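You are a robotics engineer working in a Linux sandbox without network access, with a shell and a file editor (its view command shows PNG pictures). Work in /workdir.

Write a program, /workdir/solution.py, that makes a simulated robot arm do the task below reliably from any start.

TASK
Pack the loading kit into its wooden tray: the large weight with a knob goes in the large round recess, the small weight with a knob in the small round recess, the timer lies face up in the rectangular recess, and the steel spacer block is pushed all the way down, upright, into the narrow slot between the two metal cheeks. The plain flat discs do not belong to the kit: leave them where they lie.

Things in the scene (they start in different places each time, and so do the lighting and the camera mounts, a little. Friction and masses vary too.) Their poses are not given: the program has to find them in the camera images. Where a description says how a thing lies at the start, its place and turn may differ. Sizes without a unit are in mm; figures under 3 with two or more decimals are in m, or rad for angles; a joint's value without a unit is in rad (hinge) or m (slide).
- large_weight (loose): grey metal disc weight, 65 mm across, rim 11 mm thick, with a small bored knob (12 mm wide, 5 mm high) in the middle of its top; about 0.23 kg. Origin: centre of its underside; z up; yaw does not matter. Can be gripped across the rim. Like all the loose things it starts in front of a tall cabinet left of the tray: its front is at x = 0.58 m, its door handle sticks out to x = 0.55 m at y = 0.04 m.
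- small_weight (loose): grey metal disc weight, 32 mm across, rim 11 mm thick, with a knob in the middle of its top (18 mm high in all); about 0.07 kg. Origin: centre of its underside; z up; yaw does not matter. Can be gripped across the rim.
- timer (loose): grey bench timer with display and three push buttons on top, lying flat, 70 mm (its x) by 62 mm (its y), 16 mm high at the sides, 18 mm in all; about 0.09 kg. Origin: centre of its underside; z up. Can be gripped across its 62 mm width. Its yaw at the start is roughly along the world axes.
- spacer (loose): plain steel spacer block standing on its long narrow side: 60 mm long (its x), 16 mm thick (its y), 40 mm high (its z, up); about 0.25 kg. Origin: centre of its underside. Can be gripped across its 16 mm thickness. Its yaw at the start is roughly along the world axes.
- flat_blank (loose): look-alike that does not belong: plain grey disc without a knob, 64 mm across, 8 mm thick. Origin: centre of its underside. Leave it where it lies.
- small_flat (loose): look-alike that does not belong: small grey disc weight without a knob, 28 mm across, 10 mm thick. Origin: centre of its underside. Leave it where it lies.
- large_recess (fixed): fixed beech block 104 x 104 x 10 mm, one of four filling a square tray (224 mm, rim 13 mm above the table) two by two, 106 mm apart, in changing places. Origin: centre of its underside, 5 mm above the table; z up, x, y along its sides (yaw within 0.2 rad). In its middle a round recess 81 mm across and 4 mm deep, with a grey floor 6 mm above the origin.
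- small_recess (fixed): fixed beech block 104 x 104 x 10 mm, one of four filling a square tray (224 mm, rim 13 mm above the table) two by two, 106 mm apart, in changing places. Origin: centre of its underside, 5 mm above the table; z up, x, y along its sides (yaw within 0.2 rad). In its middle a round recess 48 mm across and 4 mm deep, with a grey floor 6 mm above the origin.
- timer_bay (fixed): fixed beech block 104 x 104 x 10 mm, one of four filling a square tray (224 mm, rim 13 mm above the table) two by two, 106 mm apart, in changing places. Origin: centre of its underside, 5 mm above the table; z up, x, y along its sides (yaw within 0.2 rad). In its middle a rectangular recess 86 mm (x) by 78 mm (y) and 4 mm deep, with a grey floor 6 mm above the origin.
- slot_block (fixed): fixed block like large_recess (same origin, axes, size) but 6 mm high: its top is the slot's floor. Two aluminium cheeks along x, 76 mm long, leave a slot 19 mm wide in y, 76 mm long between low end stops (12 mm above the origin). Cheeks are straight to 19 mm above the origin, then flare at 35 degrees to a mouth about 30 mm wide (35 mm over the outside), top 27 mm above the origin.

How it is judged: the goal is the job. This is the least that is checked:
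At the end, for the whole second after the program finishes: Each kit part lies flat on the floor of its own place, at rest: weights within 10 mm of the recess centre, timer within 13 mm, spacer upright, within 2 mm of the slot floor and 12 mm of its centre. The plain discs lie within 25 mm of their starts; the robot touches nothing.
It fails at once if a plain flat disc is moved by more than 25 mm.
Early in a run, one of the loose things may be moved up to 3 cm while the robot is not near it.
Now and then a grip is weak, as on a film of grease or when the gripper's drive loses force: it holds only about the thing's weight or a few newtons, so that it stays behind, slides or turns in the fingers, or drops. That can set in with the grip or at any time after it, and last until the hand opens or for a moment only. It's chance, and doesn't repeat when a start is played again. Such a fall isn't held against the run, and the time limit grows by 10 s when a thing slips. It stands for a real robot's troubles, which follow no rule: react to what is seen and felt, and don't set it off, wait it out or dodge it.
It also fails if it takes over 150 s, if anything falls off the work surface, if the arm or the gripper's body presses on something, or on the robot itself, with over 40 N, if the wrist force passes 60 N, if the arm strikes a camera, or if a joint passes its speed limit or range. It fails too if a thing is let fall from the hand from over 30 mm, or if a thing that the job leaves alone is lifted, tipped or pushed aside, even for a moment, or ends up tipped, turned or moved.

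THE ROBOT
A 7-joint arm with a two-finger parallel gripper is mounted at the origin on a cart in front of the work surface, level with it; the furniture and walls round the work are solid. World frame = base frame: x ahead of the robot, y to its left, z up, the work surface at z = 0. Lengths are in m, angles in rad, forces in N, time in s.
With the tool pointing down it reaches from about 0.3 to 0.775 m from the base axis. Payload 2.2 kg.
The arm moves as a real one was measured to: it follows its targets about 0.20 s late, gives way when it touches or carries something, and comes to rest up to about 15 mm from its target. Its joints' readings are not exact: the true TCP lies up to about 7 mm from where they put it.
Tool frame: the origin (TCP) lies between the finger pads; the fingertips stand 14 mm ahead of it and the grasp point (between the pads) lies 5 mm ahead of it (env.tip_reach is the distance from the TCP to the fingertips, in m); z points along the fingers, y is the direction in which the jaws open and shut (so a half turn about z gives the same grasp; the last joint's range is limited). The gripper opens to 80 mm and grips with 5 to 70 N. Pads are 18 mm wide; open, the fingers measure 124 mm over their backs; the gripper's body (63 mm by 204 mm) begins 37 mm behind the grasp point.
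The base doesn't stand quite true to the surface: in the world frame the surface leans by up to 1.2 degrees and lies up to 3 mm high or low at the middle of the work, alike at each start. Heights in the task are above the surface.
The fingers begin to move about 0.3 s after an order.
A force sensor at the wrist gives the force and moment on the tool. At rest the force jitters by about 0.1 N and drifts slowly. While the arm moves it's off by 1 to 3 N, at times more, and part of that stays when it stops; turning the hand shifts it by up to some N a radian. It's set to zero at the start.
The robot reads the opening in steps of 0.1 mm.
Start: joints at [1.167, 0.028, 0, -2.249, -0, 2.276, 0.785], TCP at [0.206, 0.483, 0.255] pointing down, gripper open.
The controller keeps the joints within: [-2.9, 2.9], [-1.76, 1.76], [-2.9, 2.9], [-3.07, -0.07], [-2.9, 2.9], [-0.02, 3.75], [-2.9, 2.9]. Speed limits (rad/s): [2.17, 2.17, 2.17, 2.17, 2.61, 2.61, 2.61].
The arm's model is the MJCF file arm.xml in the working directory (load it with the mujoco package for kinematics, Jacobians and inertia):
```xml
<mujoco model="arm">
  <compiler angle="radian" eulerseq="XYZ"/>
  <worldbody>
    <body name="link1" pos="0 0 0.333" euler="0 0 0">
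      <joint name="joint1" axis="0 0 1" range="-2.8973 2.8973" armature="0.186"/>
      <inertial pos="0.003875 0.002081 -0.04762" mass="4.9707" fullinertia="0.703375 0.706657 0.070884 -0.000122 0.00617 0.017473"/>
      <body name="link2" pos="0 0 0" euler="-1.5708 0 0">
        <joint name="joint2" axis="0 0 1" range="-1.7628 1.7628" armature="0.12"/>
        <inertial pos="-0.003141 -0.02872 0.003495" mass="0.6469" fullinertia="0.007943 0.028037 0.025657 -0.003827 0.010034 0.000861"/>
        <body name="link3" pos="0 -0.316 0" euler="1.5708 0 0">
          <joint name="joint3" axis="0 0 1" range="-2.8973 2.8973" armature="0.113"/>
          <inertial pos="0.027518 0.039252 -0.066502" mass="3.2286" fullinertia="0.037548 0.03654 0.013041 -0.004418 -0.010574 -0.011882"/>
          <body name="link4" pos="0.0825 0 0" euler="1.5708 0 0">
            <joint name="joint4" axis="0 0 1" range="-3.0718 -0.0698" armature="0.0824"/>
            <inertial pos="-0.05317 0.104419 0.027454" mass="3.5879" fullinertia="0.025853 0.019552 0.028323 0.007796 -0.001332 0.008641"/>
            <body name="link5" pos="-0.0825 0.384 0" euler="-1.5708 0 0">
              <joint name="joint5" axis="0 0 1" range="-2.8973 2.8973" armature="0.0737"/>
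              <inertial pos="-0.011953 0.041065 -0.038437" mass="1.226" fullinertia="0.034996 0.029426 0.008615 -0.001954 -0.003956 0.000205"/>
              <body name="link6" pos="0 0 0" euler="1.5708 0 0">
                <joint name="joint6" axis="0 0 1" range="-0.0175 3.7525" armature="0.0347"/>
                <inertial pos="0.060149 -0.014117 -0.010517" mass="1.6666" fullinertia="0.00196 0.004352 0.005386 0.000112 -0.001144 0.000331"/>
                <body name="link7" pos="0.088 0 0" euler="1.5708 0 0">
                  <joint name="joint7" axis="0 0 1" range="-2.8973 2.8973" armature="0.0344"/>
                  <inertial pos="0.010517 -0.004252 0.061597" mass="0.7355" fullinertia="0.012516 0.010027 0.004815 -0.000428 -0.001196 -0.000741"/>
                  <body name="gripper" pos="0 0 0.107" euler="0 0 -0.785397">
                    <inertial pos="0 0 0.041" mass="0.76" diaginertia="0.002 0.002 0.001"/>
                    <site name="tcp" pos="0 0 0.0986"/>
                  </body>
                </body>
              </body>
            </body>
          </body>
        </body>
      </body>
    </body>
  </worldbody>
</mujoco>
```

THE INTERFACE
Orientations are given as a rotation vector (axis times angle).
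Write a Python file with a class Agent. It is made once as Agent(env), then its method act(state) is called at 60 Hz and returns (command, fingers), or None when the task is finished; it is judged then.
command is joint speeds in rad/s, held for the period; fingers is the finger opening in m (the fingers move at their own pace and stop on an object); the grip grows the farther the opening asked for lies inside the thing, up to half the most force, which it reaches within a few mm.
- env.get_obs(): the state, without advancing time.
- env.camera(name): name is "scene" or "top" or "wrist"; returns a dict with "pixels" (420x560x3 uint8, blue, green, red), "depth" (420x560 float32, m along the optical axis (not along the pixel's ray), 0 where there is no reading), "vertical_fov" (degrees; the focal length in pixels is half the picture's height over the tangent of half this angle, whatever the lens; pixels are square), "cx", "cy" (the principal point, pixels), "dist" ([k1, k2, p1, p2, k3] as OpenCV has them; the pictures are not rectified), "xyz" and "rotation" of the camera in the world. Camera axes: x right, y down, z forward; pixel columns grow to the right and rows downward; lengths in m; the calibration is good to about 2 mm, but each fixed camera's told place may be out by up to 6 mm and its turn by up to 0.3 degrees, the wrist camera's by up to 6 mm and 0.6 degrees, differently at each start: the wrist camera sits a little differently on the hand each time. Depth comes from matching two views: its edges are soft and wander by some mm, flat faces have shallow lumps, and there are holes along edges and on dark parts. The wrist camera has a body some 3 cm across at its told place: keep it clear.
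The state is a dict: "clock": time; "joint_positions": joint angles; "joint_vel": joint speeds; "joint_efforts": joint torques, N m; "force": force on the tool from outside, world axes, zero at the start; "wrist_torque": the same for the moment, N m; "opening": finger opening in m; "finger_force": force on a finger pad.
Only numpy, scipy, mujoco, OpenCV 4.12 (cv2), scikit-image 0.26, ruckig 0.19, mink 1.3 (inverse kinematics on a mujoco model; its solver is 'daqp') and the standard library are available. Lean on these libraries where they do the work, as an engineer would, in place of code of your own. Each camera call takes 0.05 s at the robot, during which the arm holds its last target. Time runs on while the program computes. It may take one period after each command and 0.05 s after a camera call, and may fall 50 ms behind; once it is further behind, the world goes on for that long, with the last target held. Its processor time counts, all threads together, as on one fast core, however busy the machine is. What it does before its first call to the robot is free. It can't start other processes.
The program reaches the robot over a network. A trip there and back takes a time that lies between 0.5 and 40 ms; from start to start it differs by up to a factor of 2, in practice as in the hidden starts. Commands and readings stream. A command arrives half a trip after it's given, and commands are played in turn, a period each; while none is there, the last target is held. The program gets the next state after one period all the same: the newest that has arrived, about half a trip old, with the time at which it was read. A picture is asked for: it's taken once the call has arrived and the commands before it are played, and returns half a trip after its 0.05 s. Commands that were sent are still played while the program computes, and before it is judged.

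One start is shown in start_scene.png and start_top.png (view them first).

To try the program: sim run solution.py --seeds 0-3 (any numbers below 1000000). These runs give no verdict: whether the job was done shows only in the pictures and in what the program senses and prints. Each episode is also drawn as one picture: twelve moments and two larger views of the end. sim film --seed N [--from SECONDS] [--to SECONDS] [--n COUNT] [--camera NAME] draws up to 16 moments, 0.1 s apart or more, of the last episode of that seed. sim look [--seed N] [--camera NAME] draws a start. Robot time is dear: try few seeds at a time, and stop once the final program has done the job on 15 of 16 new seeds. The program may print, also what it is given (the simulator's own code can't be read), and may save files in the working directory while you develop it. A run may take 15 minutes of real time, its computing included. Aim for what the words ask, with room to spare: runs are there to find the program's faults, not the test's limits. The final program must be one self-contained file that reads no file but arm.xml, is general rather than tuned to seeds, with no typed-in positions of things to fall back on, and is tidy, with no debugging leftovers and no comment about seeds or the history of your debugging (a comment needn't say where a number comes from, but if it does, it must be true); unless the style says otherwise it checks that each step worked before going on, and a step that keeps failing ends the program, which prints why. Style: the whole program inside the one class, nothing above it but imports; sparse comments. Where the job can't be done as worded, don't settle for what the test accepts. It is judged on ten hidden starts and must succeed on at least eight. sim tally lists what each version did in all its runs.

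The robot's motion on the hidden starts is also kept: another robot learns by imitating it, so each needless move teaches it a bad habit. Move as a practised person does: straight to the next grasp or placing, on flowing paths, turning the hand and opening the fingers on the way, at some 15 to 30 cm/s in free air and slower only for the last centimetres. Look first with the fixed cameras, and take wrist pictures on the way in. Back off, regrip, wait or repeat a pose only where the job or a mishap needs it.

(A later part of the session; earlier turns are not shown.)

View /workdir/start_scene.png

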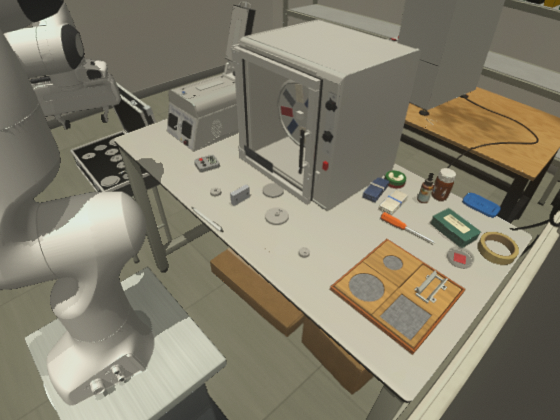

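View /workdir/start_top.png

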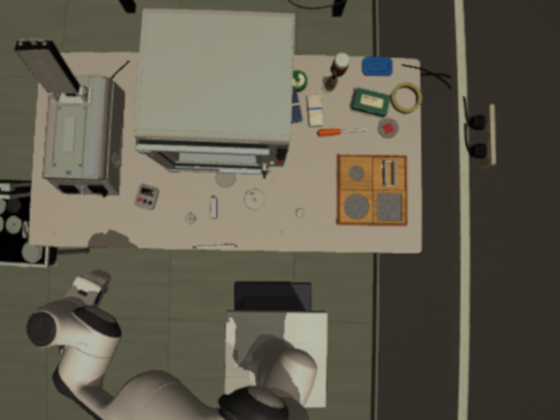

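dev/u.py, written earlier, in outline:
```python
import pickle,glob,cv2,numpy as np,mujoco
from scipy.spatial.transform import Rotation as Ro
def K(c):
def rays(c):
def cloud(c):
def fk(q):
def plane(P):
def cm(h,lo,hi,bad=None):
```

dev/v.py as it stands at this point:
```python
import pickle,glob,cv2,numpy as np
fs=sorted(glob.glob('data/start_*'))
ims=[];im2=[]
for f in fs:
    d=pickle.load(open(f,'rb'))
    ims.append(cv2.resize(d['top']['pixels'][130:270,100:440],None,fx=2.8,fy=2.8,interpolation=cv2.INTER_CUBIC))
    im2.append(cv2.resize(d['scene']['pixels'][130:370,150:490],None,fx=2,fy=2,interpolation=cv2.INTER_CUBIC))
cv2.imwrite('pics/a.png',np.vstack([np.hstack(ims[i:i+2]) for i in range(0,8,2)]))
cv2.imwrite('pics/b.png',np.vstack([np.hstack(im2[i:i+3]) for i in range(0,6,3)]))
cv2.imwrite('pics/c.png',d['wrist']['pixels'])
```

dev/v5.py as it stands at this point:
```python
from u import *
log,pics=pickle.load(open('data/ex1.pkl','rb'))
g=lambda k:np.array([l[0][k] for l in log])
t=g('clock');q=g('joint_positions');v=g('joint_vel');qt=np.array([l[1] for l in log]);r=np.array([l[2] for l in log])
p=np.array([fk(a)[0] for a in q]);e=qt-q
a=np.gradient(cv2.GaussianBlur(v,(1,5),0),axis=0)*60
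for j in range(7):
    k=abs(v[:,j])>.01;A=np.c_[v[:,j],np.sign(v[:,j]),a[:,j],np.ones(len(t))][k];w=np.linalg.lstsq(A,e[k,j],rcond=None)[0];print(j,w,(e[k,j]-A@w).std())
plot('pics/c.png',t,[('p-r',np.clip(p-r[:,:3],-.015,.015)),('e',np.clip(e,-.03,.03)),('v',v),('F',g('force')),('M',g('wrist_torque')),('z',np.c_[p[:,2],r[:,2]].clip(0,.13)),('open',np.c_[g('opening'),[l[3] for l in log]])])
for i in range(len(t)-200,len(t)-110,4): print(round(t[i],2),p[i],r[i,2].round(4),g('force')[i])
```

```bash
cd /workdir; cat > solution.py <<'E'
from collections import deque
from itertools import permutations, product
from types import SimpleNamespace

import cv2
import mink
import mujoco
import numpy as np
from scipy.optimize import least_squares
from scipy.spatial.transform import Rotation


class Agent:
    """Packs the loading kit into its tray.

    A hand pose is (x, y, z, yaw, lean) of the grasp point. The hand works near yaw = pi, which keeps
    its camera away from the cabinet; a positive lean tips it about the jaw axis towards the camera.
    """

    class Mishap(Exception):
        pass

    DT = 1 / 60
    SIZE = {
        'large_weight': (.065, .065, .011), 'small_weight': (.032, .032, .011),
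        'timer': (.070, .062, .016), 'spacer': (.060, .016, .040),
        'flat_blank': (.064, .064, .008), 'small_flat': (.028, .028, .010),
    }
    TWIN = {'large_weight': 'flat_blank', 'flat_blank': 'large_weight',
            'small_weight': 'small_flat', 'small_flat': 'small_weight'}
    MASS = {'large_weight': .23, 'small_weight': .07, 'timer': .09, 'spacer': .25}
    # Fingertip height over a part's underside: above the edge of its recess, or the cheeks.
    TIP_HEIGHT = {'large_weight': .0045, 'small_weight': .0045, 'timer': .006, 'spacer': .025}
    KIT = tuple(MASS)
    TRAY_FLOOR = .011
    GRASP_POINT, PAD_HALF = .005, .009
    TRIES = 5

    CRUISE, VERTICAL, NEAR, TOUCH = .27, .16, .07, .02
    CELL, CORNER, GRID = .002, np.array([.26, -.50]), (260, 600)

    # The arm's servo, fitted to a recorded motion: per joint, then tool translation and rotation.
    STIFFNESS = np.array([38.3, 35., 43.9, 8., 21.7, 30.6, 6.4]), np.repeat([295., 11.2], 3)
    DAMPING = np.array([6.1, 7.4, 5.7, 3.5, 2.9, 3.3, .94]), np.repeat([27.3, 1.64], 3)
    FRICTION = np.array([.61, .97, .59, .56, .54, .81, .28])
    DELAY = .085

    def __init__(self, env):
        self.env = env
        self.tip = env.tip_reach - self.GRASP_POINT
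        self.model = mujoco.MjModel.from_xml_path('arm.xml')
        self.data = mujoco.MjData(self.model)
        self.arm = mink.Configuration(self.model)
        self.tool_task = mink.FrameTask('tcp', 'site', position_cost=100., orientation_cost=20.)
        self.posture_task = mink.PostureTask(self.model, cost=[.05, .05, .5, .05, .5, .05, .05], gain=.03)
        self.limits = [mink.ConfigurationLimit(self.model, gain=.06, min_distance_from_limits=.08),
                       mink.VelocityLimit(self.model, {f'joint{i + 1}': 1.6 if i < 4 else 1.9 for i in range(7)})]
        self.window = np.hanning(29)[1:-1] / np.hanning(29).sum()
        self.hull = self.hand_hull()
        self.rays = {}
        self.things = {}
        self.held = None
        self.fingers = .08
        self.payload = 0.
        self.touching = False
        self.pictured = -1.
        self.script = None

    def act(self, state):
        self.state = state
        self.point, self.axes = self.kinematics(state['joint_positions'])
        if self.script is None:
            self.start_servo()
            self.script = self.pack()
        try:
            next(self.script)
        except StopIteration:
            return None
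        return self.servo(), self.fingers

    # ---- The job

    def pack(self):
        for attempt in range(3):
            try:
                self.calibrate_wrist()
                self.survey()
                break
            except self.Mishap as why:
                if attempt == 2:
                    print(f'Stopped: {why}')
                    return
        todo, failures, name = list(self.KIT), dict.fromkeys(self.KIT, 0), None
        while todo:
            name = name if name in todo else self.choose(todo)
            try:
                yield from self.stow(name)
                todo.remove(name)
            except self.Mishap as why:
                print(f'{name}: {why}')
                failures[name] += 1
                yield from self.recover(name)
                if failures[name] == self.TRIES:
                    print(f'Stopped: {name} failed {self.TRIES} times; not packed: {", ".join(todo)}')
                    break
            todo += [other for other in self.KIT if other not in todo and not self.seated(other)]
        else:
            print('All four parts were seen lying in their places.')
        yield from self.settle()

    def choose(self, todo):
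        def cost(name):
            doubtful = name == 'small_weight' and not self.things[name].confirmed
            away = np.linalg.norm(self.things[name].pos - self.point)
            return away + doubtful + self.plan_grasp(name)[2]
        return min(todo, key=cost)

    def stow(self, name):
        grasp = yield from self.approach(name)
        if self.seated(name):
            return
        yield from self.grip(name, grasp)
        yield from self.carry(self.plan_place(name))
        yield from self.seat(name)
        yield from self.release()
        yield from self.inspect(name)

    def approach(self, name):
        """Swoop towards a part, refining the grasp with a wrist picture on the way down."""
        for _ in range(4):
            guess = self.things[name]
            grasp, self.fingers, _ = self.plan_grasp(name)
            hover = self.backed(grasp, .095)
            yield from self.travel(hover)
            yield from self.go(self.backed(grasp, .05), self.VERTICAL, until=lambda: self.off_axis(hover) < .012)
            if name in self.look():
                grasp, self.fingers, _ = self.plan_grasp(name, grasp)
                return grasp
            if self.things[name] is guess:
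                yield from self.search(name)
        raise self.Mishap('could not get a clear view of it')

    def search(self, name):
        x, y, _ = self.things[name].pos
        spots = [(min(x, .46) if y > self.tray[1] + .05 else min(x, .60), y)]
        row = [(.45, side) for side in np.linspace(self.tray[1] - .05, .40, 5)] + [tuple(self.tray[:2] + [.03, -.02])]
        spots += sorted(row, key=lambda spot: np.hypot(spot[0] - x, spot[1] - y))
        for spot in np.clip(spots, [.38, -.34], [.60, .45]):
            yield from self.travel(np.r_[spot, .19, min(np.pi, self.easy_yaw(spot)), .15])
            yield from self.settle(.02)
            if name in self.look():
                return
        raise self.Mishap('not found on the table')

    def grip(self, name, grasp):
        thing = self.things[name]
        yield from self.go(self.backed(grasp, .035), self.VERTICAL)
        yield from self.go(self.backed(grasp, .02), self.NEAR, until=lambda: self.off_axis(grasp) < .004, patience=.8)
        felt = self.feeler()
        yield from self.go(grasp, self.NEAR, until=lambda: self.point[2] < grasp[2] + .002 or felt() > 7, patience=1.)
        if felt() > 7:
            self.halt()
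        if self.point[2] > grasp[2] + .004:
            raise self.Mishap('the fingers were stopped above it')
        width = thing.size[1]
        self.fingers = width - .010
        yield from self.wait(1.3, lambda: self.state['finger_force'] > 15)
        if self.state['finger_force'] < 15 or abs(self.state['opening'] - width) > .004:
            raise self.Mishap('the grip is weak or of the wrong width')
        offset = self.turn(-grasp[3]) @ (thing.pos - self.point) * [1, 0, 1]
        self.held = SimpleNamespace(name=name, size=thing.size, offset=offset, lean=grasp[4])
        self.payload = self.MASS[name]

    def carry(self, place):
        ground = self.ground(place[:2])
        height = ground + max(.055, self.ridge(self.aim, place) + .025) - self.held.offset[2]
        yield from self.go(self.backed(self.aim, max(height - self.aim[2], .02)), self.VERTICAL)
        hover = np.r_[place[:2], height, place[3:]]
        yield from self.travel(hover)
        yield from self.go(hover - [0, 0, .012, 0, 0], self.NEAR,
                           until=lambda: np.linalg.norm(self.point[:2] - place[:2]) < .015)

    def seat(self, name):
        """Line the held part up with its place and lower it until the floor is felt."""
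        mouth = .027 if name == 'spacer' else .012
        for _ in range(3):
            view = self.wrist_view()
            self.locate_place(view, name)
            self.locate_held(view)
            place = self.plan_place(name)
            up = np.array([0, 0, 1., 0, 0])
            if abs(place[4] - self.aim[4]) > .1:
                yield from self.go(place + up * (mouth + .025), self.NEAR)
            yield from self.go(place + up * mouth, self.VERTICAL)
            yield from self.wait(.8, lambda: np.linalg.norm(self.point[:2] - place[:2]) < .003)
            yield from self.go(place + up * .004, self.NEAR)
            felt = self.feeler()
            self.touching = True

            def down():
                return self.point[2] < place[2] + .003

            yield from self.go(place - up * .008, self.TOUCH, until=lambda: felt() > (4 if down() else 14), patience=.5)
            self.halt()
            if down():
                return
            self.touching = False
            yield from self.go(place + up * (mouth + .02), self.NEAR)
            yield from self.settle()
        raise self.Mishap('it would not go down into its place')

    def release(self):
        held, self.held, self.payload = self.held, None, 0.
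        self.things[held.name].pos = self.point + self.turn(self.aim[3]) @ held.offset
        self.things[held.name].yaw = self.aim[3]
        self.things[held.name].fresh = False
        width = self.state['opening']
        self.fingers = min(width + .014, .08)
        yield from self.wait(1., lambda: self.state['opening'] > min(width + .002, .079))
        self.touching = False

    def inspect(self, name):
        thing = self.things[name]
        yield from self.go(self.backed(self.aim, .09), self.CRUISE * .8)
        yield from self.wait(.8, lambda: self.in_view(thing) and self.point[2] > self.aim[2] - .05)
        for _ in range(2):
            if name in self.look(name):
                break
            yield from self.settle()
        if not self.seated(name):
            raise self.Mishap('it is not lying properly in its place')

    def recover(self, name):
        """Leave the hand open and empty above the table; a part still held is first put down."""
        if self.held:
            felt = self.feeler()
            floor = np.r_[self.aim[:2], self.ground(self.aim[:2]), self.aim[3:]]
            self.touching = True
            yield from self.go(floor, 1.5 * self.TOUCH, until=lambda: felt() > 5 or self.state['force'][2] > 10,
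                               guarded=False)
            self.halt()
            yield from self.release()
        self.touching = False
        self.things[name].fresh = False
        self.fingers = min(max(self.things[name].size[1], self.state['opening']) + .015, .08)
        if self.state['finger_force'] > .2:
            yield from self.wait(1., lambda: self.state['opening'] > self.fingers - .008)
        rise = self.ground(self.aim[:2]) + .11 - self.aim[2]
        yield from self.go(self.backed(self.aim, max(rise, 0)), self.VERTICAL, guarded=False)

    def seated(self, name):
        thing = self.things[name]
        off = np.linalg.norm(thing.pos[:2] - self.place_of(name))
        return (thing.fresh and thing.size == self.SIZE[name] and off < .014
                and abs(thing.level - self.TRAY_FLOOR) < .002 and thing.tilt < .05)

    # ---- Motion

    def go(self, pose, speed, until=None, patience=1.5, guarded=True):
        """Draw the aim to a pose. The arm trails it smoothly, so that successive moves blend."""
        while not (until and until()):
            step = pose - self.aim
            ticks = max(np.linalg.norm(step[:3]) / speed, abs(step[3]) / 1.3, abs(step[4]) / .7) / self.DT
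            self.aim = self.aim + step / max(ticks, 1)
            yield
            if guarded:
                self.guard()
            if ticks <= 1:
                patience -= self.DT
                if until is None or patience < 0:
                    return

    def travel(self, pose):
        for via in self.route(self.aim, pose):
            while not np.allclose(self.aim, via):
                yield from self.go(via, self.CRUISE, until=lambda: np.allclose(self.aim, via) or self.passing())
                for thing in self.passing():
                    thing.glanced = True
                    self.look()

    def passing(self):
        """The small discs look alike from afar: name one that can be checked in passing now."""
        pair = [self.things['small_weight'], self.things['small_flat']]
        if any(thing.confirmed for thing in pair):
            return []
        return [thing for thing in pair if not thing.glanced and self.in_view(thing, 45, 190 if self.held else 110)][:1]

    def wait(self, seconds, until):
        for _ in range(round(seconds / self.DT)):
            if until():
                return
            yield

    def settle(self, within=.003):
        yield from self.wait(1., lambda: np.linalg.norm(self.point - self.aim[:3]) < within)

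    def halt(self):
        self.aim = np.r_[self.point, (self.window @ self.trail)[3:]]
        self.trail[:] = self.aim
        self.arm.update(self.state['joint_positions'])
        self.speed = np.zeros(7)

    def feeler(self):
        before = np.median(self.forces)
        return lambda: self.state['force'][2] - before

    def guard(self):
        if np.linalg.norm(self.state['force']) > (35 if self.touching else 22):
            self.halt()
            raise self.Mishap('the hand ran into something')
        if self.held and self.state['opening'] < self.held.size[1] - .006:
            self.things[self.held.name].pos = np.r_[self.point[:2], self.ground(self.point[:2])]
            self.held, self.payload = None, 0.
            raise self.Mishap('it slipped out of the fingers')

    def start_servo(self):
        q = np.array(self.state['joint_positions'])
        self.arm.update(q)
        self.target = q
        self.aim = np.r_[self.point, np.arctan2(self.axes[1, 0], self.axes[0, 0]), 0]
        self.trail = np.tile(self.aim, (len(self.window), 1))
        self.speed, self.slide, self.lead, self.trim = np.zeros((4, 7))
        self.history = deque([np.r_[self.state['clock'] - 1, q]], maxlen=20)
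        self.forces = deque([0.], maxlen=15)

    def servo(self):
        now = self.state['clock']
        self.forces.append(self.state['force'][2])
        self.trail = np.vstack([self.trail[1:], self.aim])
        pose = self.window @ self.trail
        axes = self.orientation(pose)
        self.tool_task.set_target(mink.SE3.from_rotation_and_translation(
            mink.SO3.from_matrix(axes), pose[:3] - self.GRASP_POINT * axes[:, 2]))
        self.posture_task.set_target(self.arm.q * [1, 1, 0, 1, 0, 1, 1])
        speed = mink.solve_ik(self.arm, [self.tool_task, self.posture_task], self.DT, 'daqp', limits=self.limits)
        self.arm.integrate_inplace(speed, self.DT)
        q = self.arm.q
        self.history.append(np.r_[now, q])

        # Lead the target by what inertia, damping, friction and the load will hold the arm back.
        self.kinematics(q)
        mujoco.mj_forward(self.model, self.data)
        jac, torque = np.zeros((6, 7)), np.zeros(7)
        mujoco.mj_jacSite(self.model, self.data, jac[:3], jac[3:], 0)
        mujoco.mj_mulM(self.model, self.data, torque, np.clip((speed - self.speed) / self.DT, -6, 6))
        stiffness, damping = (np.diag(joint) + jac.T * tool @ jac for joint, tool in (self.STIFFNESS, self.DAMPING))
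        self.speed = speed
        self.slide = np.clip(self.slide + speed * self.DT / .0015, -1, 1)
        torque += damping @ speed + self.FRICTION * self.slide + jac[2] * 7.5 * self.payload
        self.lead += .5 * (np.linalg.solve(stiffness, torque) - self.lead)

        if not self.touching and now > self.pictured + .35:
            past = np.array(self.history).T
            due = np.array([np.interp(now - self.DELAY - .01, past[0], row) for row in past[1:]])
            gain = 4 / (1 + (np.abs(speed).max() / .3) ** 2)
            error = np.clip(due - self.state['joint_positions'], -.008, .008)
            self.trim = np.clip(self.trim + gain * self.DT * error, -.025, .025)

        low, high = self.model.jnt_range.T
        command = np.clip((np.clip(q + self.lead + self.trim, low + .03, high - .03) - self.target) / self.DT, -2, 2)
        self.target = self.target + command * self.DT
        return command

    def kinematics(self, q):
        self.data.qpos[:] = q
        mujoco.mj_kinematics(self.model, self.data)
        axes = self.data.site_xmat[0].reshape(3, 3).copy()
        return self.data.site_xpos[0] + self.GRASP_POINT * axes[:, 2], axes

    @staticmethod
    def orientation(pose):
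        yaw, lean = pose[..., 3], pose[..., 4]
        return Rotation.from_euler('ZYX', np.stack([yaw, lean, np.full_like(yaw, np.pi)], -1)).as_matrix()

    @staticmethod
    def turn(yaw):
        return Rotation.from_rotvec([0, 0, yaw]).as_matrix()

    def backed(self, pose, distance):
        return pose - np.r_[distance * self.orientation(pose)[:, 2], 0, 0]

    def off_axis(self, pose):
        return np.linalg.norm(((self.point - pose[:3]) @ self.orientation(pose))[:2])

    # ---- Planning

    @staticmethod
    def easy_yaw(xy):
        """The largest hand yaw that leaves the last joint well inside its range."""
        return np.arctan2(xy[1], xy[0]) + 3.4

    def plan_grasp(self, name, previous=None):
        thing = self.things[name]
        easy = self.easy_yaw(thing.pos)
        wanted = min(np.pi - .15, easy) if previous is None else previous[3]
        if name in self.TWIN:
            yaws, shifts = wanted + np.arange(-10, 5) * .17, [0]
        else:
            yaws, shifts = thing.yaw % np.pi + np.array([0, np.pi]), [0, .008]
        poses = []
        for yaw, lean, shift in product(yaws[(yaws > -.01) & (yaws < easy + .65)], np.arange(6) * .1, shifts):
            z = self.TIP_HEIGHT[name] + self.tip * np.cos(lean) + .7 * self.PAD_HALF * np.sin(lean)
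            poses.append(np.r_[thing.pos + [shift * np.cos(yaw), shift * np.sin(yaw), z], yaw, lean, shift])
        poses = np.array(poses)
        effort = .15 * abs(poses[:, 3] - wanted) + .6 * poses[:, 4] + 25 * poses[:, 5]
        if previous is not None:
            effort += .7 * abs(poses[:, 4] - previous[4])
        openings = np.minimum(thing.size[1] + np.array([.022, .010]), .08)
        crowding = self.crowding(name, poses, openings, thing.pos[2], thing.level)
        i, j = np.unravel_index(np.argmin(crowding + effort + [[0], [.4]]), crowding.shape)
        return poses[j, :5], openings[i], crowding[i, j]

    def plan_place(self, name):
        held = self.held
        centre = np.r_[self.place_of(name), self.tray_ground + self.TRAY_FLOOR]
        wanted = min(self.aim[3], self.easy_yaw(centre))
        yaws = wanted - np.arange(-1, 7) * .17 if name in self.TWIN else np.array([self.tray[2] + np.pi])
        poses = np.array([np.r_[centre - self.turn(yaw) @ held.offset, yaw, held.lean] for yaw in yaws])
        crowding = self.crowding(name, poses, [held.size[1] + .014], centre[2], self.TRAY_FLOOR)[0]
        return poses[np.argmin(crowding + .3 * abs(yaws - wanted))]

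    def crowding(self, name, poses, openings, underside, level):
        """Cost of the hand's nearness to everything but the named part, per opening and pose."""
        steps = np.array([.0045, .012, .019, .026, .033, .042, .053, .2])
        corner = np.maximum(self.cells(poses[0, :2]) - 90, 0)
        relief = self.relief(name)[corner[0]:corner[0] + 180, corner[1]:corner[1] + 180]
        fields = np.array([self.distance_to(relief > level + step) for step in steps])
        axes = self.orientation(poses).transpose(0, 2, 1)

        def cost(points, margin):
            world = points @ axes + poses[:, None, :3]
            layer = np.maximum(np.searchsorted(steps, world[..., 2] - underside - .005) - 1, 0)
            cell = np.clip(self.cells(world) - corner, 0, np.array(relief.shape) - 1)
            return (np.maximum(margin - fields[layer, cell[..., 0], cell[..., 1]].min(1), 0) / .007) ** 2

        def fingers(opening):
            profile = [(0, self.tip), (.007, self.tip), (.014, self.tip), (.016, -.01), (.022, -.022)]
            return np.array([(x, side * (opening / 2 + y), z)
                             for x, side, (y, z) in product((-.009, 0, .009), (-1, 1), profile)])

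        return cost(self.hull, .014) + np.array([cost(fingers(opening), .010) for opening in openings])

    def route(self, start, end):
        """Two via points and the end: a straight line, bowed towards the robot if furniture is near."""
        if np.linalg.norm(end[:2] - start[:2]) < .03:
            return [end]
        share = np.array([0, .25, .75, 1])
        pulls = np.array([(0, a, b, 0) for a, b in product((0, .02, .045, .08), repeat=2)])
        routes = np.tile(start + share[:, None] * (end - start), (len(pulls), 1, 1))
        routes[..., 0] -= pulls
        blend = np.array([np.interp(np.linspace(.08, .92, 14), share, row) for row in np.eye(4)]).T
        poses = (blend @ routes).reshape(-1, 5)
        points = np.vstack([self.hull[::2], list(product((-.035, .035), (-.03, .03), (0,)))])
        world = points @ self.orientation(poses).transpose(0, 2, 1) + poses[:, None, :3]
        cell = self.cells(world)
        gap = self.furniture_gap[cell[..., 0], cell[..., 1]].min(1).reshape(len(pulls), -1)
        length = np.linalg.norm(np.diff(routes[..., :3], axis=1), axis=2).sum(1)
        return routes[np.argmin(length + 300 * (np.maximum(.028 - gap, 0) ** 2).sum(1)), 1:]

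    @staticmethod
    def hand_hull():
        """Points on the gripper's body, the camera and the wrist, in tool axes about the grasp point."""
        outline = list(product((-.0315, .0315), np.linspace(-.102, .102, 15))) + list(product((-.01, .01), (-.102, .102)))
        body = [(x, y, z) for (x, y), z in product(outline, (-.037, -.08, -.125))]
        camera = list(product((.06, .08, .099), (-.02, 0, .02), (-.064, -.104)))
        wrist = [(.048 * np.cos(a), .048 * np.sin(a), z) for a, z in product(np.arange(16) * np.pi / 8, (-.104, -.2, -.29))]
        return np.array(body + camera + wrist)

    def relief(self, without):
        relief = self.fixtures.copy()
        for name, thing in self.things.items():
            if name != without:
                patch = self.footprint(name, thing)
                relief[patch] = np.maximum(relief[patch], thing.level + thing.size[2])
        return relief

    def footprint(self, name, thing, margin=0.):
        half = np.array(thing.size[:2]) / 2 + margin
        angles = np.arange(16) * np.pi / 8
        shape = np.c_[np.cos(angles), np.sin(angles)] if name in self.TWIN else [(1, 1), (1, -1), (-1, -1), (-1, 1)]
        outline = self.cells(thing.pos[:2] + shape * half @ self.turn(thing.yaw)[:2, :2].T)
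        return cv2.fillConvexPoly(np.zeros(self.GRID, np.uint8), outline[:, ::-1].astype(np.int32), 1) > 0

    def ridge(self, start, end):
        """Height of the tallest loose thing or tray fitting near a straight way."""
        a, b = (self.cells(pose)[::-1].tolist() for pose in (start, end))
        heights = self.relief(self.held.name)[cv2.line(np.zeros(self.GRID, np.uint8), a, b, 1, 100) > 0]
        return heights[heights < .056].max()

    def distance_to(self, mask):
        outside, inside = (cv2.distanceTransform(m.astype(np.uint8), cv2.DIST_L2, 3) for m in (~mask, mask))
        return (np.minimum(outside, 500) - np.minimum(inside, 500)) * self.CELL

    def cells(self, points):
        return np.clip(np.rint((points[..., :2] - self.CORNER) / self.CELL).astype(int), 0, np.array(self.GRID) - 1)

    def ground(self, points, plane=None):
        plane = self.plane if plane is None else plane
        return points[..., 0] * plane[0] + points[..., 1] * plane[1] + plane[2]

    # ---- The tray

    def place_of(self, name):
        return self.tray[:2] + self.turn(self.tray[2])[:2, :2] @ self.layout[name]

    def on_tray(self, points):
        return (points[..., :2] - self.tray[:2]) @ self.turn(self.tray[2])[:2, :2]

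    @staticmethod
    def grey_part(name, xy):
        """Where a block is grey: the floor of its recess, or its cheeks and end stops."""
        x, y = abs(xy[..., 0]), abs(xy[..., 1])
        if name == 'timer':
            return (x < .043) & (y < .039)
        if name == 'spacer':
            return np.where(x < .038, (y > .0095) & (y < .0175), (x < .042) & (y < .0135))
        return np.hypot(x, y) < (.0405 if name == 'large_weight' else .024)

    def draw_tray(self):
        """Maps of the empty tray in its own axes, a cell to the millimetre: height, and +1 for wood."""
        xy = (np.moveaxis(np.indices((321, 321)), 0, -1) - 160) * .001
        inside = abs(xy).max(-1) < .1121
        self.tray_height, self.tray_wood = inside * .013, np.where(inside, 1, -1).astype(np.float32)
        for name, centre in self.layout.items():
            grey = self.grey_part(name, xy - centre)
            self.tray_height[abs(xy - centre).max(-1) < .0531] = self.TRAY_FLOOR if name == 'spacer' else .015
            self.tray_height[grey] = .032 if name == 'spacer' else self.TRAY_FLOOR
            self.tray_wood[grey] = -1

    def tray_relief(self, points):
        cell = np.clip(np.rint(self.on_tray(points) * 1000).astype(int) + 160, 0, 320)
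        return self.tray_height[cell[..., 0], cell[..., 1]]

    @staticmethod
    def wooden(pixels):
        return cv2.inRange(cv2.cvtColor(pixels, cv2.COLOR_BGR2HSV), (4, 85, 20), (34, 255, 255)) > 0

    def find_tray(self, colours, xy):
        wood = self.wooden(colours)
        solid = cv2.morphologyEx(wood.astype(np.uint8), cv2.MORPH_OPEN, np.ones((3, 3)))
        outlines = cv2.findContours(solid, cv2.RETR_EXTERNAL, cv2.CHAIN_APPROX_NONE)[0]
        cv2.drawContours(solid, outlines, -1, 1, cv2.FILLED)
        solid = cv2.morphologyEx(solid, cv2.MORPH_OPEN, np.ones((21, 21)))
        for outline in cv2.findContours(solid, cv2.RETR_EXTERNAL, cv2.CHAIN_APPROX_NONE)[0]:
            centre, sides, yaw = self.box(xy[outline[:, 0, 1], outline[:, 0, 0]])
            if abs(sides - .224).max() < .015:
                break
        else:
            raise self.Mishap('the tray was not found')
        self.tray = np.r_[centre, self.squared(yaw)]
        blocks = np.array(list(product((-.053, .053), repeat=2)))
        local, grey = self.on_tray(xy[solid > 0]), ~wood[solid > 0]
        match = {(name, i): (2 * grey[self.grey_part(name, local - blocks[i])] - 1).sum()
                 for name, i in product(self.KIT, range(4))}
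        order = max(permutations(range(4)), key=lambda order: sum(match[pair] for pair in zip(self.KIT, order)))
        self.layout = dict(zip(self.KIT, blocks[list(order)]))
        self.tray_ground = self.ground(centre)
        self.draw_tray()

    def locate_place(self, view, name):
        """Shift the tray so that its pattern of wood and grey about one place fits a wrist picture."""
        cell = np.rint((self.on_tray(view.points) - self.layout[name]) * 1000).astype(int) + 75
        use = view.valid & ~view.hand & (view.height < .036) & (cell.min(-1) >= 0) & (cell.max(-1) <= 150)
        seen = np.zeros((151, 151), np.float32)
        seen[tuple(cell[use].T)] = np.where(view.wood[use], 1, -1)
        i, j = np.rint(self.layout[name] * 1000).astype(int) + 160
        score = cv2.matchTemplate(self.tray_wood[i - 100:i + 101, j - 100:j + 101], seen, cv2.TM_CCORR)
        best = np.argwhere(score >= .995 * score.max())
        if score.max() > max(.7 * abs(seen).sum(), 1500) and np.ptp(best, axis=0).max() < 8:
            self.tray[:2] -= self.turn(self.tray[2])[:2, :2] @ (best.mean(0) - 25) * .001
        self.tray_ground = self.ground(self.place_of(name), view.plane)

    # ---- Fixed cameras

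    def survey(self):
        xy = np.moveaxis(np.indices(self.GRID), 0, -1) * self.CELL + self.CORNER
        top, scene = self.env.camera('top'), self.env.camera('scene')
        (plane, above, tall), (side_plane, aside, side_tall) = self.height_map(top), self.height_map(scene)
        self.plane = (plane + side_plane) / 2
        pixel = self.project(np.dstack([xy, self.ground(xy, plane) + .012]) - top['xyz'], top).astype(np.float32)
        colours = cv2.remap(top['pixels'], pixel, None, cv2.INTER_CUBIC)
        self.find_tray(colours, xy)

        a, b = (np.nan_to_num(heights).clip(0, .016) for heights in (above, aside))
        shift = np.array(cv2.minMaxLoc(cv2.matchTemplate(a, b[8:-8, 8:-8], cv2.TM_CCOEFF))[3]) - 8
        aside = np.roll(aside, shift[::-1], (0, 1))
        heights = np.nan_to_num(np.where(abs(aside - above) < .01, (above + aside) / 2, above))
        tall = cv2.morphologyEx(np.maximum(tall, side_tall), cv2.MORPH_CLOSE, np.ones((15, 15)))
        self.furniture_gap = self.distance_to(tall > 0)
        tray = abs(self.on_tray(xy)).max(-1) < .119
        table = self.distance_to(cv2.morphologyEx(np.isnan(above).astype(np.uint8), cv2.MORPH_OPEN, np.ones((7, 7))) > 0)
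        free = (self.furniture_gap > .004) & ~tray & (table > .016) & (xy[..., 0] < .575) & (xy[..., 1] > self.tray[1])
        taken = self.find_things(heights, colours, free, xy)
        clutter = np.where((heights > .006) & ~taken & (~free | (table < .03)), heights, 0)
        self.fixtures = np.maximum(np.where(tray, self.tray_relief(xy), clutter), tall)

    def height_map(self, picture):
        """The table's plane, a map of low heights over it (nan where unseen) and a map of furniture."""
        valid = picture['depth'] > 0
        bare = cv2.morphologyEx(self.wooden(picture['pixels']).astype(np.uint8), cv2.MORPH_CLOSE, np.ones((45, 45))) == 0
        points = self.cloud(picture)
        span = points[..., :2] - self.CORNER
        valid &= (span[..., 0] > 0) & (span[..., 1] > 0) & (points[..., 2] > -.035)
        valid &= (span[..., 0] < self.GRID[0] * self.CELL) & (span[..., 1] < self.GRID[1] * self.CELL)
        points, bare = points[valid], bare[valid]
        flat = points[bare & (points[:, 2] < .035) & (points[:, 0] < .57) & (abs(points[:, 1]) < .44)][::3]
        plane = self.fit_plane(flat, np.zeros(3), (.012, .007, .005, .005))
        height = points[:, 2] - self.ground(points, plane)
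        index = np.ravel_multi_index(self.cells(points).T, self.GRID)
        low = (height > -.015) & (height < .06)
        total, count = (cv2.GaussianBlur(np.bincount(index[low], weights, np.prod(self.GRID))
                                         .reshape(self.GRID).astype(np.float32), None, 1.3)
                        for weights in (height[low], None))
        tall = np.zeros(self.GRID, np.float32)
        high = (height >= .06) & ((points[:, 0] > self.point[0] + .2) | (points[:, 1] < -.3))
        np.maximum.at(tall.reshape(-1), index[high], height[high].astype(np.float32))
        return plane, np.where(count > .03, total / np.maximum(count, .03), np.nan), tall

    def find_things(self, heights, colours, free, xy):
        grey = np.log(colours.astype(np.float32).mean(-1) + 5)
        edges = np.hypot(*np.gradient(grey))
        radius = np.hypot(*(np.indices((45, 45)) - 22)) * self.CELL
        taken = np.zeros(self.GRID, bool)

        def mean(image, inner, outer):
            kernel = ((radius >= inner) & (radius < outer)).astype(np.float32)
            return cv2.filter2D(image * (free & ~taken), -1, kernel / kernel.sum())

        def take(name, score):
            cell = np.unravel_index(np.argmax(np.where(free & ~taken, score, -1)), self.GRID)
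            centre, yaw, size = xy[cell], 0., self.SIZE[name]
            if name not in self.TWIN:
                body = xy[free & ~taken & (heights > .6 * size[2])]
                body = body[np.linalg.norm(body - centre, axis=1) < .05]
                if len(body) < 50:
                    raise self.Mishap(f'the {name} was not found')
                centre, _, yaw = self.box(body)
                yaw = self.squared(yaw) if name == 'timer' else yaw
            self.things[name] = self.thing(np.r_[centre, self.ground(centre)], yaw, size)
            taken[self.footprint(name, self.things[name], .008)] = True
            return cell

        take('spacer', mean(np.maximum(heights - .022, 0), 0, .032))
        take('timer', mean(heights, 0, .03) + .05 * mean(edges, 0, .03))
        for name, r in (('large_weight', .032), ('small_weight', .015)):
            bump = mean(heights, 0, r) - mean(heights, r + .003, r + .011)
            rim = mean(np.minimum(edges, .03), r - .004, r + .004)
            knobbed = mean(edges, 0, .022) if name == 'large_weight' else bump
            twin = self.TWIN[name]
            first, second = take(name, bump + .3 * rim), take(twin, bump + .3 * rim)
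            if knobbed[second] > knobbed[first]:
                self.things[name].pos, self.things[twin].pos = self.things[twin].pos, self.things[name].pos
        return taken

    @staticmethod
    def thing(pos, yaw, size, level=0., tilt=0., close=False):
        return SimpleNamespace(pos=pos, yaw=yaw, size=size, level=level, tilt=tilt,
                               confirmed=close, fresh=close, glanced=False)

    # ---- Wrist camera

    def calibrate_wrist(self):
        """Find how far the camera sits from its told place, from where it sees the finger pads."""
        picture = self.env.camera('wrist')
        points = (self.cloud(picture)[300:] - self.point) @ self.axes
        near = ((picture['depth'][300:] > 0) & (points[..., 2] < .02)).astype(np.uint8)
        points = points[cv2.erode(cv2.morphologyEx(near, cv2.MORPH_CLOSE, np.ones((9, 9))), np.ones((3, 3))) & near > 0]
        corners = []
        for side in (-1, 1):
            finger = points[points[:, 1] * side > 0]
            if len(finger) < 300:
                raise self.Mishap('the wrist camera does not see the fingers')
            tip = np.percentile(finger[:, 2], 99)
            face = finger[abs(finger[:, 2] - tip + .0065) < .0045]
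            face = face[abs(face[:, 0] - np.median(face[:, 0])) < .0012]
            corners.append([np.median(face[:, 0]), side * np.percentile(side * face[:, 1], 3), tip])
        # The soft depth edge hides the last 2 mm or so of the fingertips.
        self.mount_error = np.mean(corners, 0) - [self.PAD_HALF, 0, self.tip - .0023]
        self.mount = (picture['xyz'] - self.point) @ self.axes - self.mount_error
        turn = Rotation.from_matrix(self.axes.T) * Rotation.from_rotvec(picture['rotation'])
        self.lens = dict(picture, rotation=turn.as_rotvec())

    def in_view(self, thing, side=15, bottom=15):
        corners = np.array(list(product((-.5, .5), (-.5, .5), (1,)))) * thing.size @ self.turn(thing.yaw).T + thing.pos
        pixel = self.project((corners - self.point) @ self.axes - self.mount, self.lens)
        return bool(((pixel > side) & (pixel < [560 - side, 420 - bottom])).all())

    def wrist_view(self):
        picture = self.env.camera('wrist')
        self.pictured = self.state['clock']
        axes = (Rotation.from_rotvec(picture['rotation']) * Rotation.from_rotvec(self.lens['rotation']).inv()).as_matrix()
        eye = picture['xyz'] - axes @ self.mount_error
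        point = eye - axes @ self.mount
        depth, known = picture['depth'], (picture['depth'] > 0).astype(np.float32)
        fine, wide = (cv2.blur(depth, (n, n)) / np.maximum(cv2.blur(known, (n, n)), 1e-3) for n in (3, 11))
        depth = np.where(fine > .02, fine, wide)
        points = self.cloud(dict(picture, depth=depth, xyz=eye), 2)
        valid = depth[::2, ::2] > .02
        local = (points - point) @ axes
        hand = (local[..., 2] < self.tip + .004) & (abs(local[..., 0]) < .02)
        if self.held:
            hand |= (np.linalg.norm(local, axis=-1) < .055) & (points[..., 2] > point[2] + self.held.offset[2] - .008)
        base = points[valid & ~hand][::11].astype(float)
        base[:, 2] -= self.tray_relief(base)
        base = base[abs(base[:, 2] - self.ground(base)) < .025]
        plane = self.fit_plane(base, self.plane, (.004, .0025, .0015, .001)) if len(base) > 300 else self.plane
        return SimpleNamespace(points=points, valid=valid, hand=hand, plane=plane, point=point, axes=axes,
                               height=(points[..., 2] - self.ground(points, plane)).astype(np.float32),
                               pitch=2 * depth[::2, ::2] / self.intrinsics(picture)[0, 0],
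                               wood=self.wooden(picture['pixels'])[::2, ::2])

    def look(self, place=None):
        """Update every thing that a wrist picture shows whole, and return their names."""
        view = self.wrist_view()
        if place:
            self.locate_place(view, place)
        seen = dict(filter(None, (self.identify(view, *face) for face in self.faces(view))))
        for name, thing in seen.items():
            old, twin = self.things[name], self.things.get(self.TWIN.get(name))
            if twin and not twin.confirmed and not old.confirmed:
                if np.linalg.norm(thing.pos - twin.pos) < np.linalg.norm(thing.pos - old.pos):
                    self.things[self.TWIN[name]] = twin = self.thing(old.pos, 0., twin.size)
                twin.confirmed = True
            self.things[name] = thing
        return seen

    def faces(self, view):
        """Yield the points and the plane of each raised flat face that is not cut off or hidden."""
        slope = np.hypot(*np.gradient(cv2.GaussianBlur(view.height, None, .8)))
        blind = ~view.valid | view.hand
        blind[[0, -1]] = blind[:, [0, -1]] = True
        flat = (slope < .9 * view.pitch) & ~blind & ~view.wood & (view.height > .005) & (view.height < .08)
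        _, labels, stats, _ = cv2.connectedComponentsWithStats(flat.astype(np.uint8), connectivity=4)
        for label in np.flatnonzero(stats[1:, 4] > 100) + 1:
            left, top, wide, high, _ = stats[label]
            crop = np.s_[max(top - 9, 0):top + high + 9, max(left - 9, 0):left + wide + 9]
            face, points = (labels[crop] == label).astype(np.uint8), view.points[crop]
            plane = self.fit_plane(points[face > 0], view.plane, (1, .002, .001))
            rise = points[..., 2] - self.ground(points, plane)
            cv2.fillConvexPoly(face, cv2.convexHull(cv2.findNonZero(face)), 1)
            near = cv2.dilate(face, np.ones((9, 9)))
            whole = np.where(face > 0, (rise > -.0025) & (rise < .01), (near > 0) & (abs(rise) < .0025))
            around = cv2.dilate(near, np.ones((9, 9))) > near
            if (blind[crop] & (near > 0)).sum() < 12 and around.any() and np.median(rise[around]) < -.003:
                yield points[whole & ~blind[crop]], plane

    def identify(self, view, points, plane):
        centre, sides, yaw = self.box(points)
        area = cv2.contourArea(cv2.convexHull((points[:, :2] * 1000).astype(np.float32))) / 1e6
        middle = points[np.linalg.norm(points[:, :2] - centre, axis=1) < .008]
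        if len(middle) < 10:
            return None
        if area < .86 * sides.prod() and sides[1] > .8 * sides[0]:
            knob = np.percentile(middle[:, 2] - self.ground(middle, plane), 85) > .0025
            names = ('large_weight', 'small_weight') if knob else ('flat_blank', 'small_flat')
        else:
            names = ('timer', 'spacer')
        for name in names:
            size = self.SIZE[name]
            if abs(sides - size[:2]).max() < .006:
                z = self.ground(centre, plane) - size[2]
                tilt = np.linalg.norm(plane[:2] - view.plane[:2])
                return name, self.thing(np.r_[centre, z], yaw, size, z - self.ground(centre, view.plane), tilt, True)
        return None

    def locate_held(self, view):
        """Measure how the part has slid or turned between the pads."""
        held = self.held
        half = np.array(held.size) / 2
        points = view.points[view.valid & (view.height > self.tray_relief(view.points) + .008)]
        points = (points - view.point) @ view.axes @ self.orientation(np.r_[0, 0, 0, 0, held.lean]).T
        start = np.array([held.offset[0], held.offset[2] + half[2], 0])
        reach = np.hypot(points[:, 0] - start[0], points[:, 2] - start[1]) < np.hypot(half[0], half[2]) + .012
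        points = points[reach & (abs(points[:, 1]) < .7 * half[1])]
        if held.name in self.TWIN:
            points = points[abs(points[:, 1]) > .0075]
        if len(points) < 30:
            return
        x, y, z = points[::len(points) // 400 + 1].T
        length = np.sqrt(half[0] ** 2 - y ** 2) if held.name in self.TWIN else half[0]

        def distance(guess):
            spot = (x - guess[0] + 1j * (z - guess[1])) * np.exp(1j * guess[2])
            return np.r_[np.maximum(abs(spot.real) - length, abs(spot.imag) - half[2]), (guess - start) * [.5, .5, .01]]

        for tilt in (0, .5, -.5):
            fit = least_squares(distance, start + [0, 0, tilt], loss='soft_l1', f_scale=.0005,
                                x_scale=[.001, .001, .05], max_nfev=20)
            if np.percentile(abs(fit.fun), 75) < .001:
                tilt = fit.x[2] if abs(fit.x[2]) > .06 else 0.
                lean = np.clip(held.lean - tilt, -.45, .6)
                centre = (fit.x[0] + 1j * fit.x[1]) * np.exp(1j * (held.lean - lean))
                held.offset, held.lean = np.array([centre.real, 0, centre.imag - half[2]]), lean
                return

    # ---- Geometry

    @staticmethod
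    def intrinsics(picture):
        focal = picture['depth'].shape[0] / 2 / np.tan(np.radians(picture['vertical_fov']) / 2)
        return np.array([[focal, 0, picture['cx']], [0, focal, picture['cy']], [0, 0, 1]])

    def cloud(self, picture, step=1):
        key = picture['vertical_fov'], picture['cx'], picture['cy']
        if key not in self.rays:
            pixels = np.moveaxis(np.indices(picture['depth'].shape, np.float32)[::-1], 0, -1)
            rays = cv2.undistortPoints(pixels.reshape(-1, 1, 2), self.intrinsics(picture), np.array(picture['dist']))
            self.rays[key] = np.dstack([rays.reshape(pixels.shape), np.ones_like(picture['depth'])])
        points = self.rays[key][::step, ::step] * picture['depth'][::step, ::step, None]
        return points @ Rotation.from_rotvec(picture['rotation']).as_matrix().T + picture['xyz']

    def project(self, offsets, picture):
        local = offsets @ Rotation.from_rotvec(picture['rotation']).as_matrix()
        flat = local[..., :2] / np.maximum(local[..., 2:], 1e-3)
        square = np.minimum((flat ** 2).sum(-1, keepdims=True), 1)
        matrix, (k1, k2) = self.intrinsics(picture), picture['dist'][:2]
        return flat * (1 + k1 * square + k2 * square ** 2) * matrix[0, 0] + matrix[:2, 2]

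    def fit_plane(self, points, plane, tolerances):
        terms = np.c_[points[:, :2], np.ones(len(points))]
        plane = plane + [0, 0, np.median(points[:, 2] - terms @ plane)]
        for tolerance in tolerances:
            close = abs(points[:, 2] - terms @ plane) < tolerance
            if close.sum() > 20:
                plane = np.linalg.lstsq(terms[close], points[close, 2], rcond=None)[0]
        return plane

    @staticmethod
    def box(points):
        """Centre, sides (longer first) and yaw of the smallest rectangle round points seen from above."""
        centre, sides, angle = cv2.minAreaRect((points[:, :2] * 1000).astype(np.float32))
        yaw = np.radians(angle if sides[0] >= sides[1] else angle + 90)
        return np.array(centre) / 1000, np.sort(sides)[::-1] / 1000, yaw

    @staticmethod
    def squared(yaw):
        return (yaw + np.pi / 4) % (np.pi / 2) - np.pi / 4
E
cat > dev/t1.py <<'E'
from u import *
import sys,time;sys.path.insert(0,'/workdir')
cv2.setNumThreads(1)
from solution import Agent
class Env:
    tip_reach=.0136
    def __init__(s,d): s.d=d
    def camera(s,n): return s.d[n]
def boot(d):
    a=Agent(Env(d));a.state=d['st'];a.point,a.axes=a.kinematics(a.state['joint_positions']);a.start_servo()
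    t=time.process_time();a.calibrate_wrist();a.survey();a.tt=time.process_time()-t;return a
def draw(a,d):
    xy=np.moveaxis(np.indices(a.GRID),0,-1)*a.CELL+a.CORNER
    px=a.project(np.dstack([xy,a.ground(xy)+.012])-d['top']['xyz'],d['top']).astype(np.float32);im=cv2.remap(d['top']['pixels'],px,None,cv2.INTER_CUBIC)
    for (n,t),c in zip(sorted(a.things.items()),[(0,0,0),(0,0,255),(0,0,0),(0,255,0),(255,0,0),(0,255,255)]):
        cv2.drawContours(im,cv2.findContours(a.footprint(n,t,.008).astype(np.uint8),0,1)[0],-1,c)
        if n in a.KIT: cv2.circle(im,a.cells(a.place_of(n))[::-1].tolist(),3,c,-1)
    return im[::-1,::-1]
if __name__=='__main__':
    ims=[]
    for f in sorted(glob.glob('data/start_*')):
        d=pickle.load(open(f,'rb'));a=boot(d);print(round(a.tt,2),a.tray,a.mount_error)
        for n in a.KIT:
            t=time.process_time();g=a.plan_grasp(n);t1=time.process_time();r=a.route(g[0],np.r_[a.place_of(n),.1,np.pi,g[0][4]]);print('  ',n,*g,round(t1-t,3),round(time.process_time()-t1,3),r[:,0])
        ims.append(np.hstack([draw(a,d),cm(a.fixtures,0,.06)[::-1,::-1]]))
    cv2.imwrite('pics/a.png',np.vstack(ims))
    d=pickle.load(open(sorted(glob.glob('data/start_*'))[0],'rb'));a=boot(d)
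    log,pics=pickle.load(open('data/ex1.pkl','rb'));tr=a.tray.copy()
    for tag,c,s0,_ in pics[1:]:
        d['wrist']=c;a.tray=tr.copy();t=time.process_time();s=a.look({'slo':'spacer','lre':'large_weight','bay':'timer'}.get(tag[:3]));print(tag,round(time.process_time()-t,3),a.tray-tr)
        for n,t in s.items(): print('     ',n,t.pos,round(t.yaw,3),round(t.level,4),round(t.tilt,3))
E
OMP_NUM_THREADS=1 OPENBLAS_NUM_THREADS=1 python3 dev/t1.py
```

```text
0.23 [ 0.5042 -0.2678 -0.1974] [-0.003   0.0018 -0.0023]
   large_weight [0.48   0.102  0.0175 2.9916 0.    ] 0.08 0.0 0.007 0.002 [0.4566 0.4999 0.5666]
   small_weight [0.53   0.044  0.0178 3.1616 0.5   ] 0.054 0.07873638 0.006 0.002 [0.454  0.5219 0.5458]
   timer [0.4976 0.3781 0.0231 3.339  0.    ] 0.08 0.0 0.004 0.001 [0.4836 0.4558 0.4419]
   spacer [ 0.4314 -0.0873  0.0357  3.2465  0.    ] 0.038 0.0 0.004 0.001 [0.4392 0.4548 0.4627]
0.26 [ 0.5406 -0.1978  0.1772] [-0.0024 -0.0044 -0.001 ]
   large_weight [0.502  0.094  0.0126 2.9916 0.    ] 0.08 0.0 0.007 0.002 [0.4513 0.4649 0.4791]
   small_weight [0.456  0.36   0.0177 2.9916 0.    ] 0.054 0.0 0.007 0.002 [0.4679 0.4716 0.5835]
   timer [0.451  0.181  0.0162 3.3866 0.    ] 0.08 0.0 0.005 0.002 [0.4627 0.4861 0.4978]
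   spacer [0.449  0.442  0.0396 3.1416 0.    ] 0.038 0.0 0.005 0.002 [0.4673 0.4839 0.6022]
0.24 [ 0.5137 -0.3055 -0.1622] [-0.0045  0.0002 -0.0003]
   large_weight [ 0.482  -0.06    0.0118  2.9916  0.    ] 0.08 0.0 0.006 0.001 [0.4747 0.4601 0.4528]
   small_weight [0.452  0.366  0.0188 2.9916 0.    ] 0.054 0.0 0.005 0.001 [0.4376 0.4989 0.5745]
   timer [0.489  0.273  0.0186 3.1416 0.    ] 0.08 0.0 0.004 0.001 [0.4611 0.5203 0.5574]
   spacer [0.4909 0.1363 0.0354 3.0061 0.    ] 0.038 0.0 0.003 0.001 [0.4657 0.4752 0.4699]
0.21 [ 0.5444 -0.273   0.0339] [ 0.0009 -0.0001 -0.0034]
   large_weight [0.448  0.362  0.0201 3.3316 0.    ] 0.08 0.0 0.007 0.002 [0.4649 0.4787 0.5956]
   small_weight [0.504  0.228  0.018  2.9916 0.    ] 0.054 0.0 0.007 0.002 [0.4804 0.4733 0.4897]
   timer [ 0.4881 -0.0229  0.0172  3.682   0.    ] 0.08 0.0 0.005 0.002 [0.5159 0.5714 0.5992]
   spacer [0.5074 0.0988 0.039  3.433  0.4   ] 0.038 0.015904805 0.005 0.002 [0.4588 0.4768 0.4933]
0.23 [ 0.5031 -0.2243 -0.1722] [ 0.0008 -0.0005  0.0035]
   large_weight [0.488  0.306  0.0157 2.9916 0.    ] 0.08 0.0 0.005 0.001 [0.4764 0.4533 0.4418]
   small_weight [0.444  0.19   0.0149 2.9916 0.    ] 0.054 0.0 0.005 0.001 [0.448  0.456  0.4599]
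   timer [0.435  0.088  0.0152 3.1416 0.    ] 0.08 0.0 0.003 0.001 [0.4473 0.512  0.5644]
   spacer [ 0.4881 -0.0065  0.032   2.985   0.    ] 0.038 0.0 0.003 0.001 [0.4576 0.5117 0.5462]
0.22 [ 0.5568 -0.2694 -0.0867] [0.004  0.0011 0.001 ]
   large_weight [0.426  0.08   0.0136 2.6516 0.    ] 0.08 0.0 0.006 0.001 [0.4508 0.5603 0.605 ]
   small_weight [0.426  0.154  0.0145 2.3116 0.    ] 0.054 0.0 0.006 0.001 [0.4444 0.4611 0.4994]
   timer [0.514  0.362  0.0174 3.1416 0.    ] 0.08 0.0 0.004 0.001 [0.4677 0.49   0.5086]
   spacer [0.498  0.2216 0.0348 3.075  0.    ] 0.038 0.0 0.004 0.001 [0.447  0.5052 0.6142]
0.23 [ 0.513  -0.2371 -0.0435] [ 0.0003  0.0014 -0.0044]
   large_weight [0.426  0.038  0.0176 2.6516 0.    ] 0.08 0.0 0.007 0.002 [0.4339 0.4498 0.4577]
   small_weight [0.494  0.21   0.0189 2.9916 0.    ] 0.054 0.0 0.007 0.002 [0.4664 0.5012 0.5636]
   timer [0.49   0.4197 0.0235 3.3603 0.1   ] 0.08 0.008099991 0.005 0.001 [0.4895 0.4686 0.5682]
   spacer [ 0.4626 -0.0494  0.0366  3.5682  0.    ] 0.038 0.0 0.005 0.001 [0.4625 0.4624 0.4623]
0.23 [ 0.5215 -0.2695 -0.1083] [ 0.0003 -0.0023 -0.002 ]
   large_weight [0.476  0.116  0.0129 2.9916 0.    ] 0.08 0.0 0.006 0.002 [0.4756 0.4749 0.4745]
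   small_weight [0.414  0.3    0.0161 2.9916 0.    ] 0.054 0.0 0.007 0.002 [0.4355 0.4934 0.5799]
   timer [ 0.4532 -0.044   0.0124  2.9442  0.    ] 0.08 0.0 0.005 0.001 [0.482  0.5396 0.5685]
   spacer [0.5039 0.371  0.0368 3.1971 0.    ] 0.038 0.0 0.005 0.001 [0.4737 0.4733 0.4631]
mv 0.014 [0. 0. 0.]
      flat_blank [0.4321 0.31   0.0074] 2.595 -0.0001 0.004
timermv 0.011 [0. 0. 0.]
      flat_blank [0.4339 0.3092 0.0072] 0.588 0.0 0.003
      timer [0.4991 0.3805 0.0087] 0.171 0.0002 0.007
timerhi 0.014 [0. 0. 0.]
      flat_blank [0.4333 0.3074 0.006 ] 2.225 0.0 0.001
      timer [0.4991 0.3785 0.0075] 0.188 0.0003 0.009
timerlo 0.014 [0. 0. 0.]
blankmv 0.015 [0. 0. 0.]
      timer [0.4986 0.3791 0.0076] 0.182 0.0002 0.008
blankhi 0.01 [0. 0. 0.]
      flat_blank [0.4319 0.3079 0.0068] 0.03 0.0001 0.001
blanklo 0.011 [0. 0. 0.]
      flat_blank [0.4313 0.3083 0.0068] 0.026 -0.0 0.002
sflatmv 0.011 [0. 0. 0.]
      flat_blank [0.4324 0.3077 0.0067] 0.561 0.0 0.0
sflathi 0.013 [0. 0. 0.]
      flat_blank [0.4316 0.307  0.0054] 0.883 0.0 0.001
      small_flat [0.488  0.2248 0.0051] 2.844 0.0 0.006
sflatlo 0.012 [0. 0. 0.]
      small_flat [0.4867 0.2252 0.0051] 0.268 -0.0 0.004
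largemv 0.012 [0. 0. 0.]
      small_flat [0.4876 0.2245 0.005 ] 0.006 0.0 0.011
largehi 0.011 [0. 0. 0.]
      large_weight [0.4813 0.0996 0.0015] 0.195 -0.0019 0.001
      small_weight [0.543  0.0575 0.0041] 2.158 0.0004 0.019
largelo 0.011 [0. 0. 0.]
      large_weight [0.4805 0.1009 0.0016] 3.083 -0.002 0.001
small 0.011 [0. 0. 0.]
      large_weight [0.4809 0.0999 0.001 ] 0.168 -0.002 0.001
spacermv 0.01 [0. 0. 0.]
spacerhi 0.009 [0. 0. 0.]
      spacer [ 0.4328 -0.0885  0.0016] 0.162 0.0001 0.004
spacerlo 0.009 [0. 0. 0.]
slotmv 0.018 [ 0.0031 -0.0047  0.    ]
      spacer [ 0.4324 -0.0884  0.0013] 0.15 0.0001 0.005
slothi 0.018 [ 0.0023 -0.0066  0.    ]
slotlo 0.017 [ 0.0015 -0.0054  0.    ]
lrecmv 0.019 [ 0.0025 -0.0051  0.    ]
lrechi 0.02 [ 0.0023 -0.0066  0.    ]
lreclo 0.02 [ 0.0015 -0.0054  0.    ]
baymv 0.021 [ 0.0023 -0.0066  0.    ]
bayhi 0.019 [ 0.0016 -0.0075  0.    ]
baylo 0.019 [ 0.0008 -0.0063  0.    ]
half 0.008 [0. 0. 0.]
touch 0.007 [0. 0. 0.]
shut 0.008 [0. 0. 0.]
```

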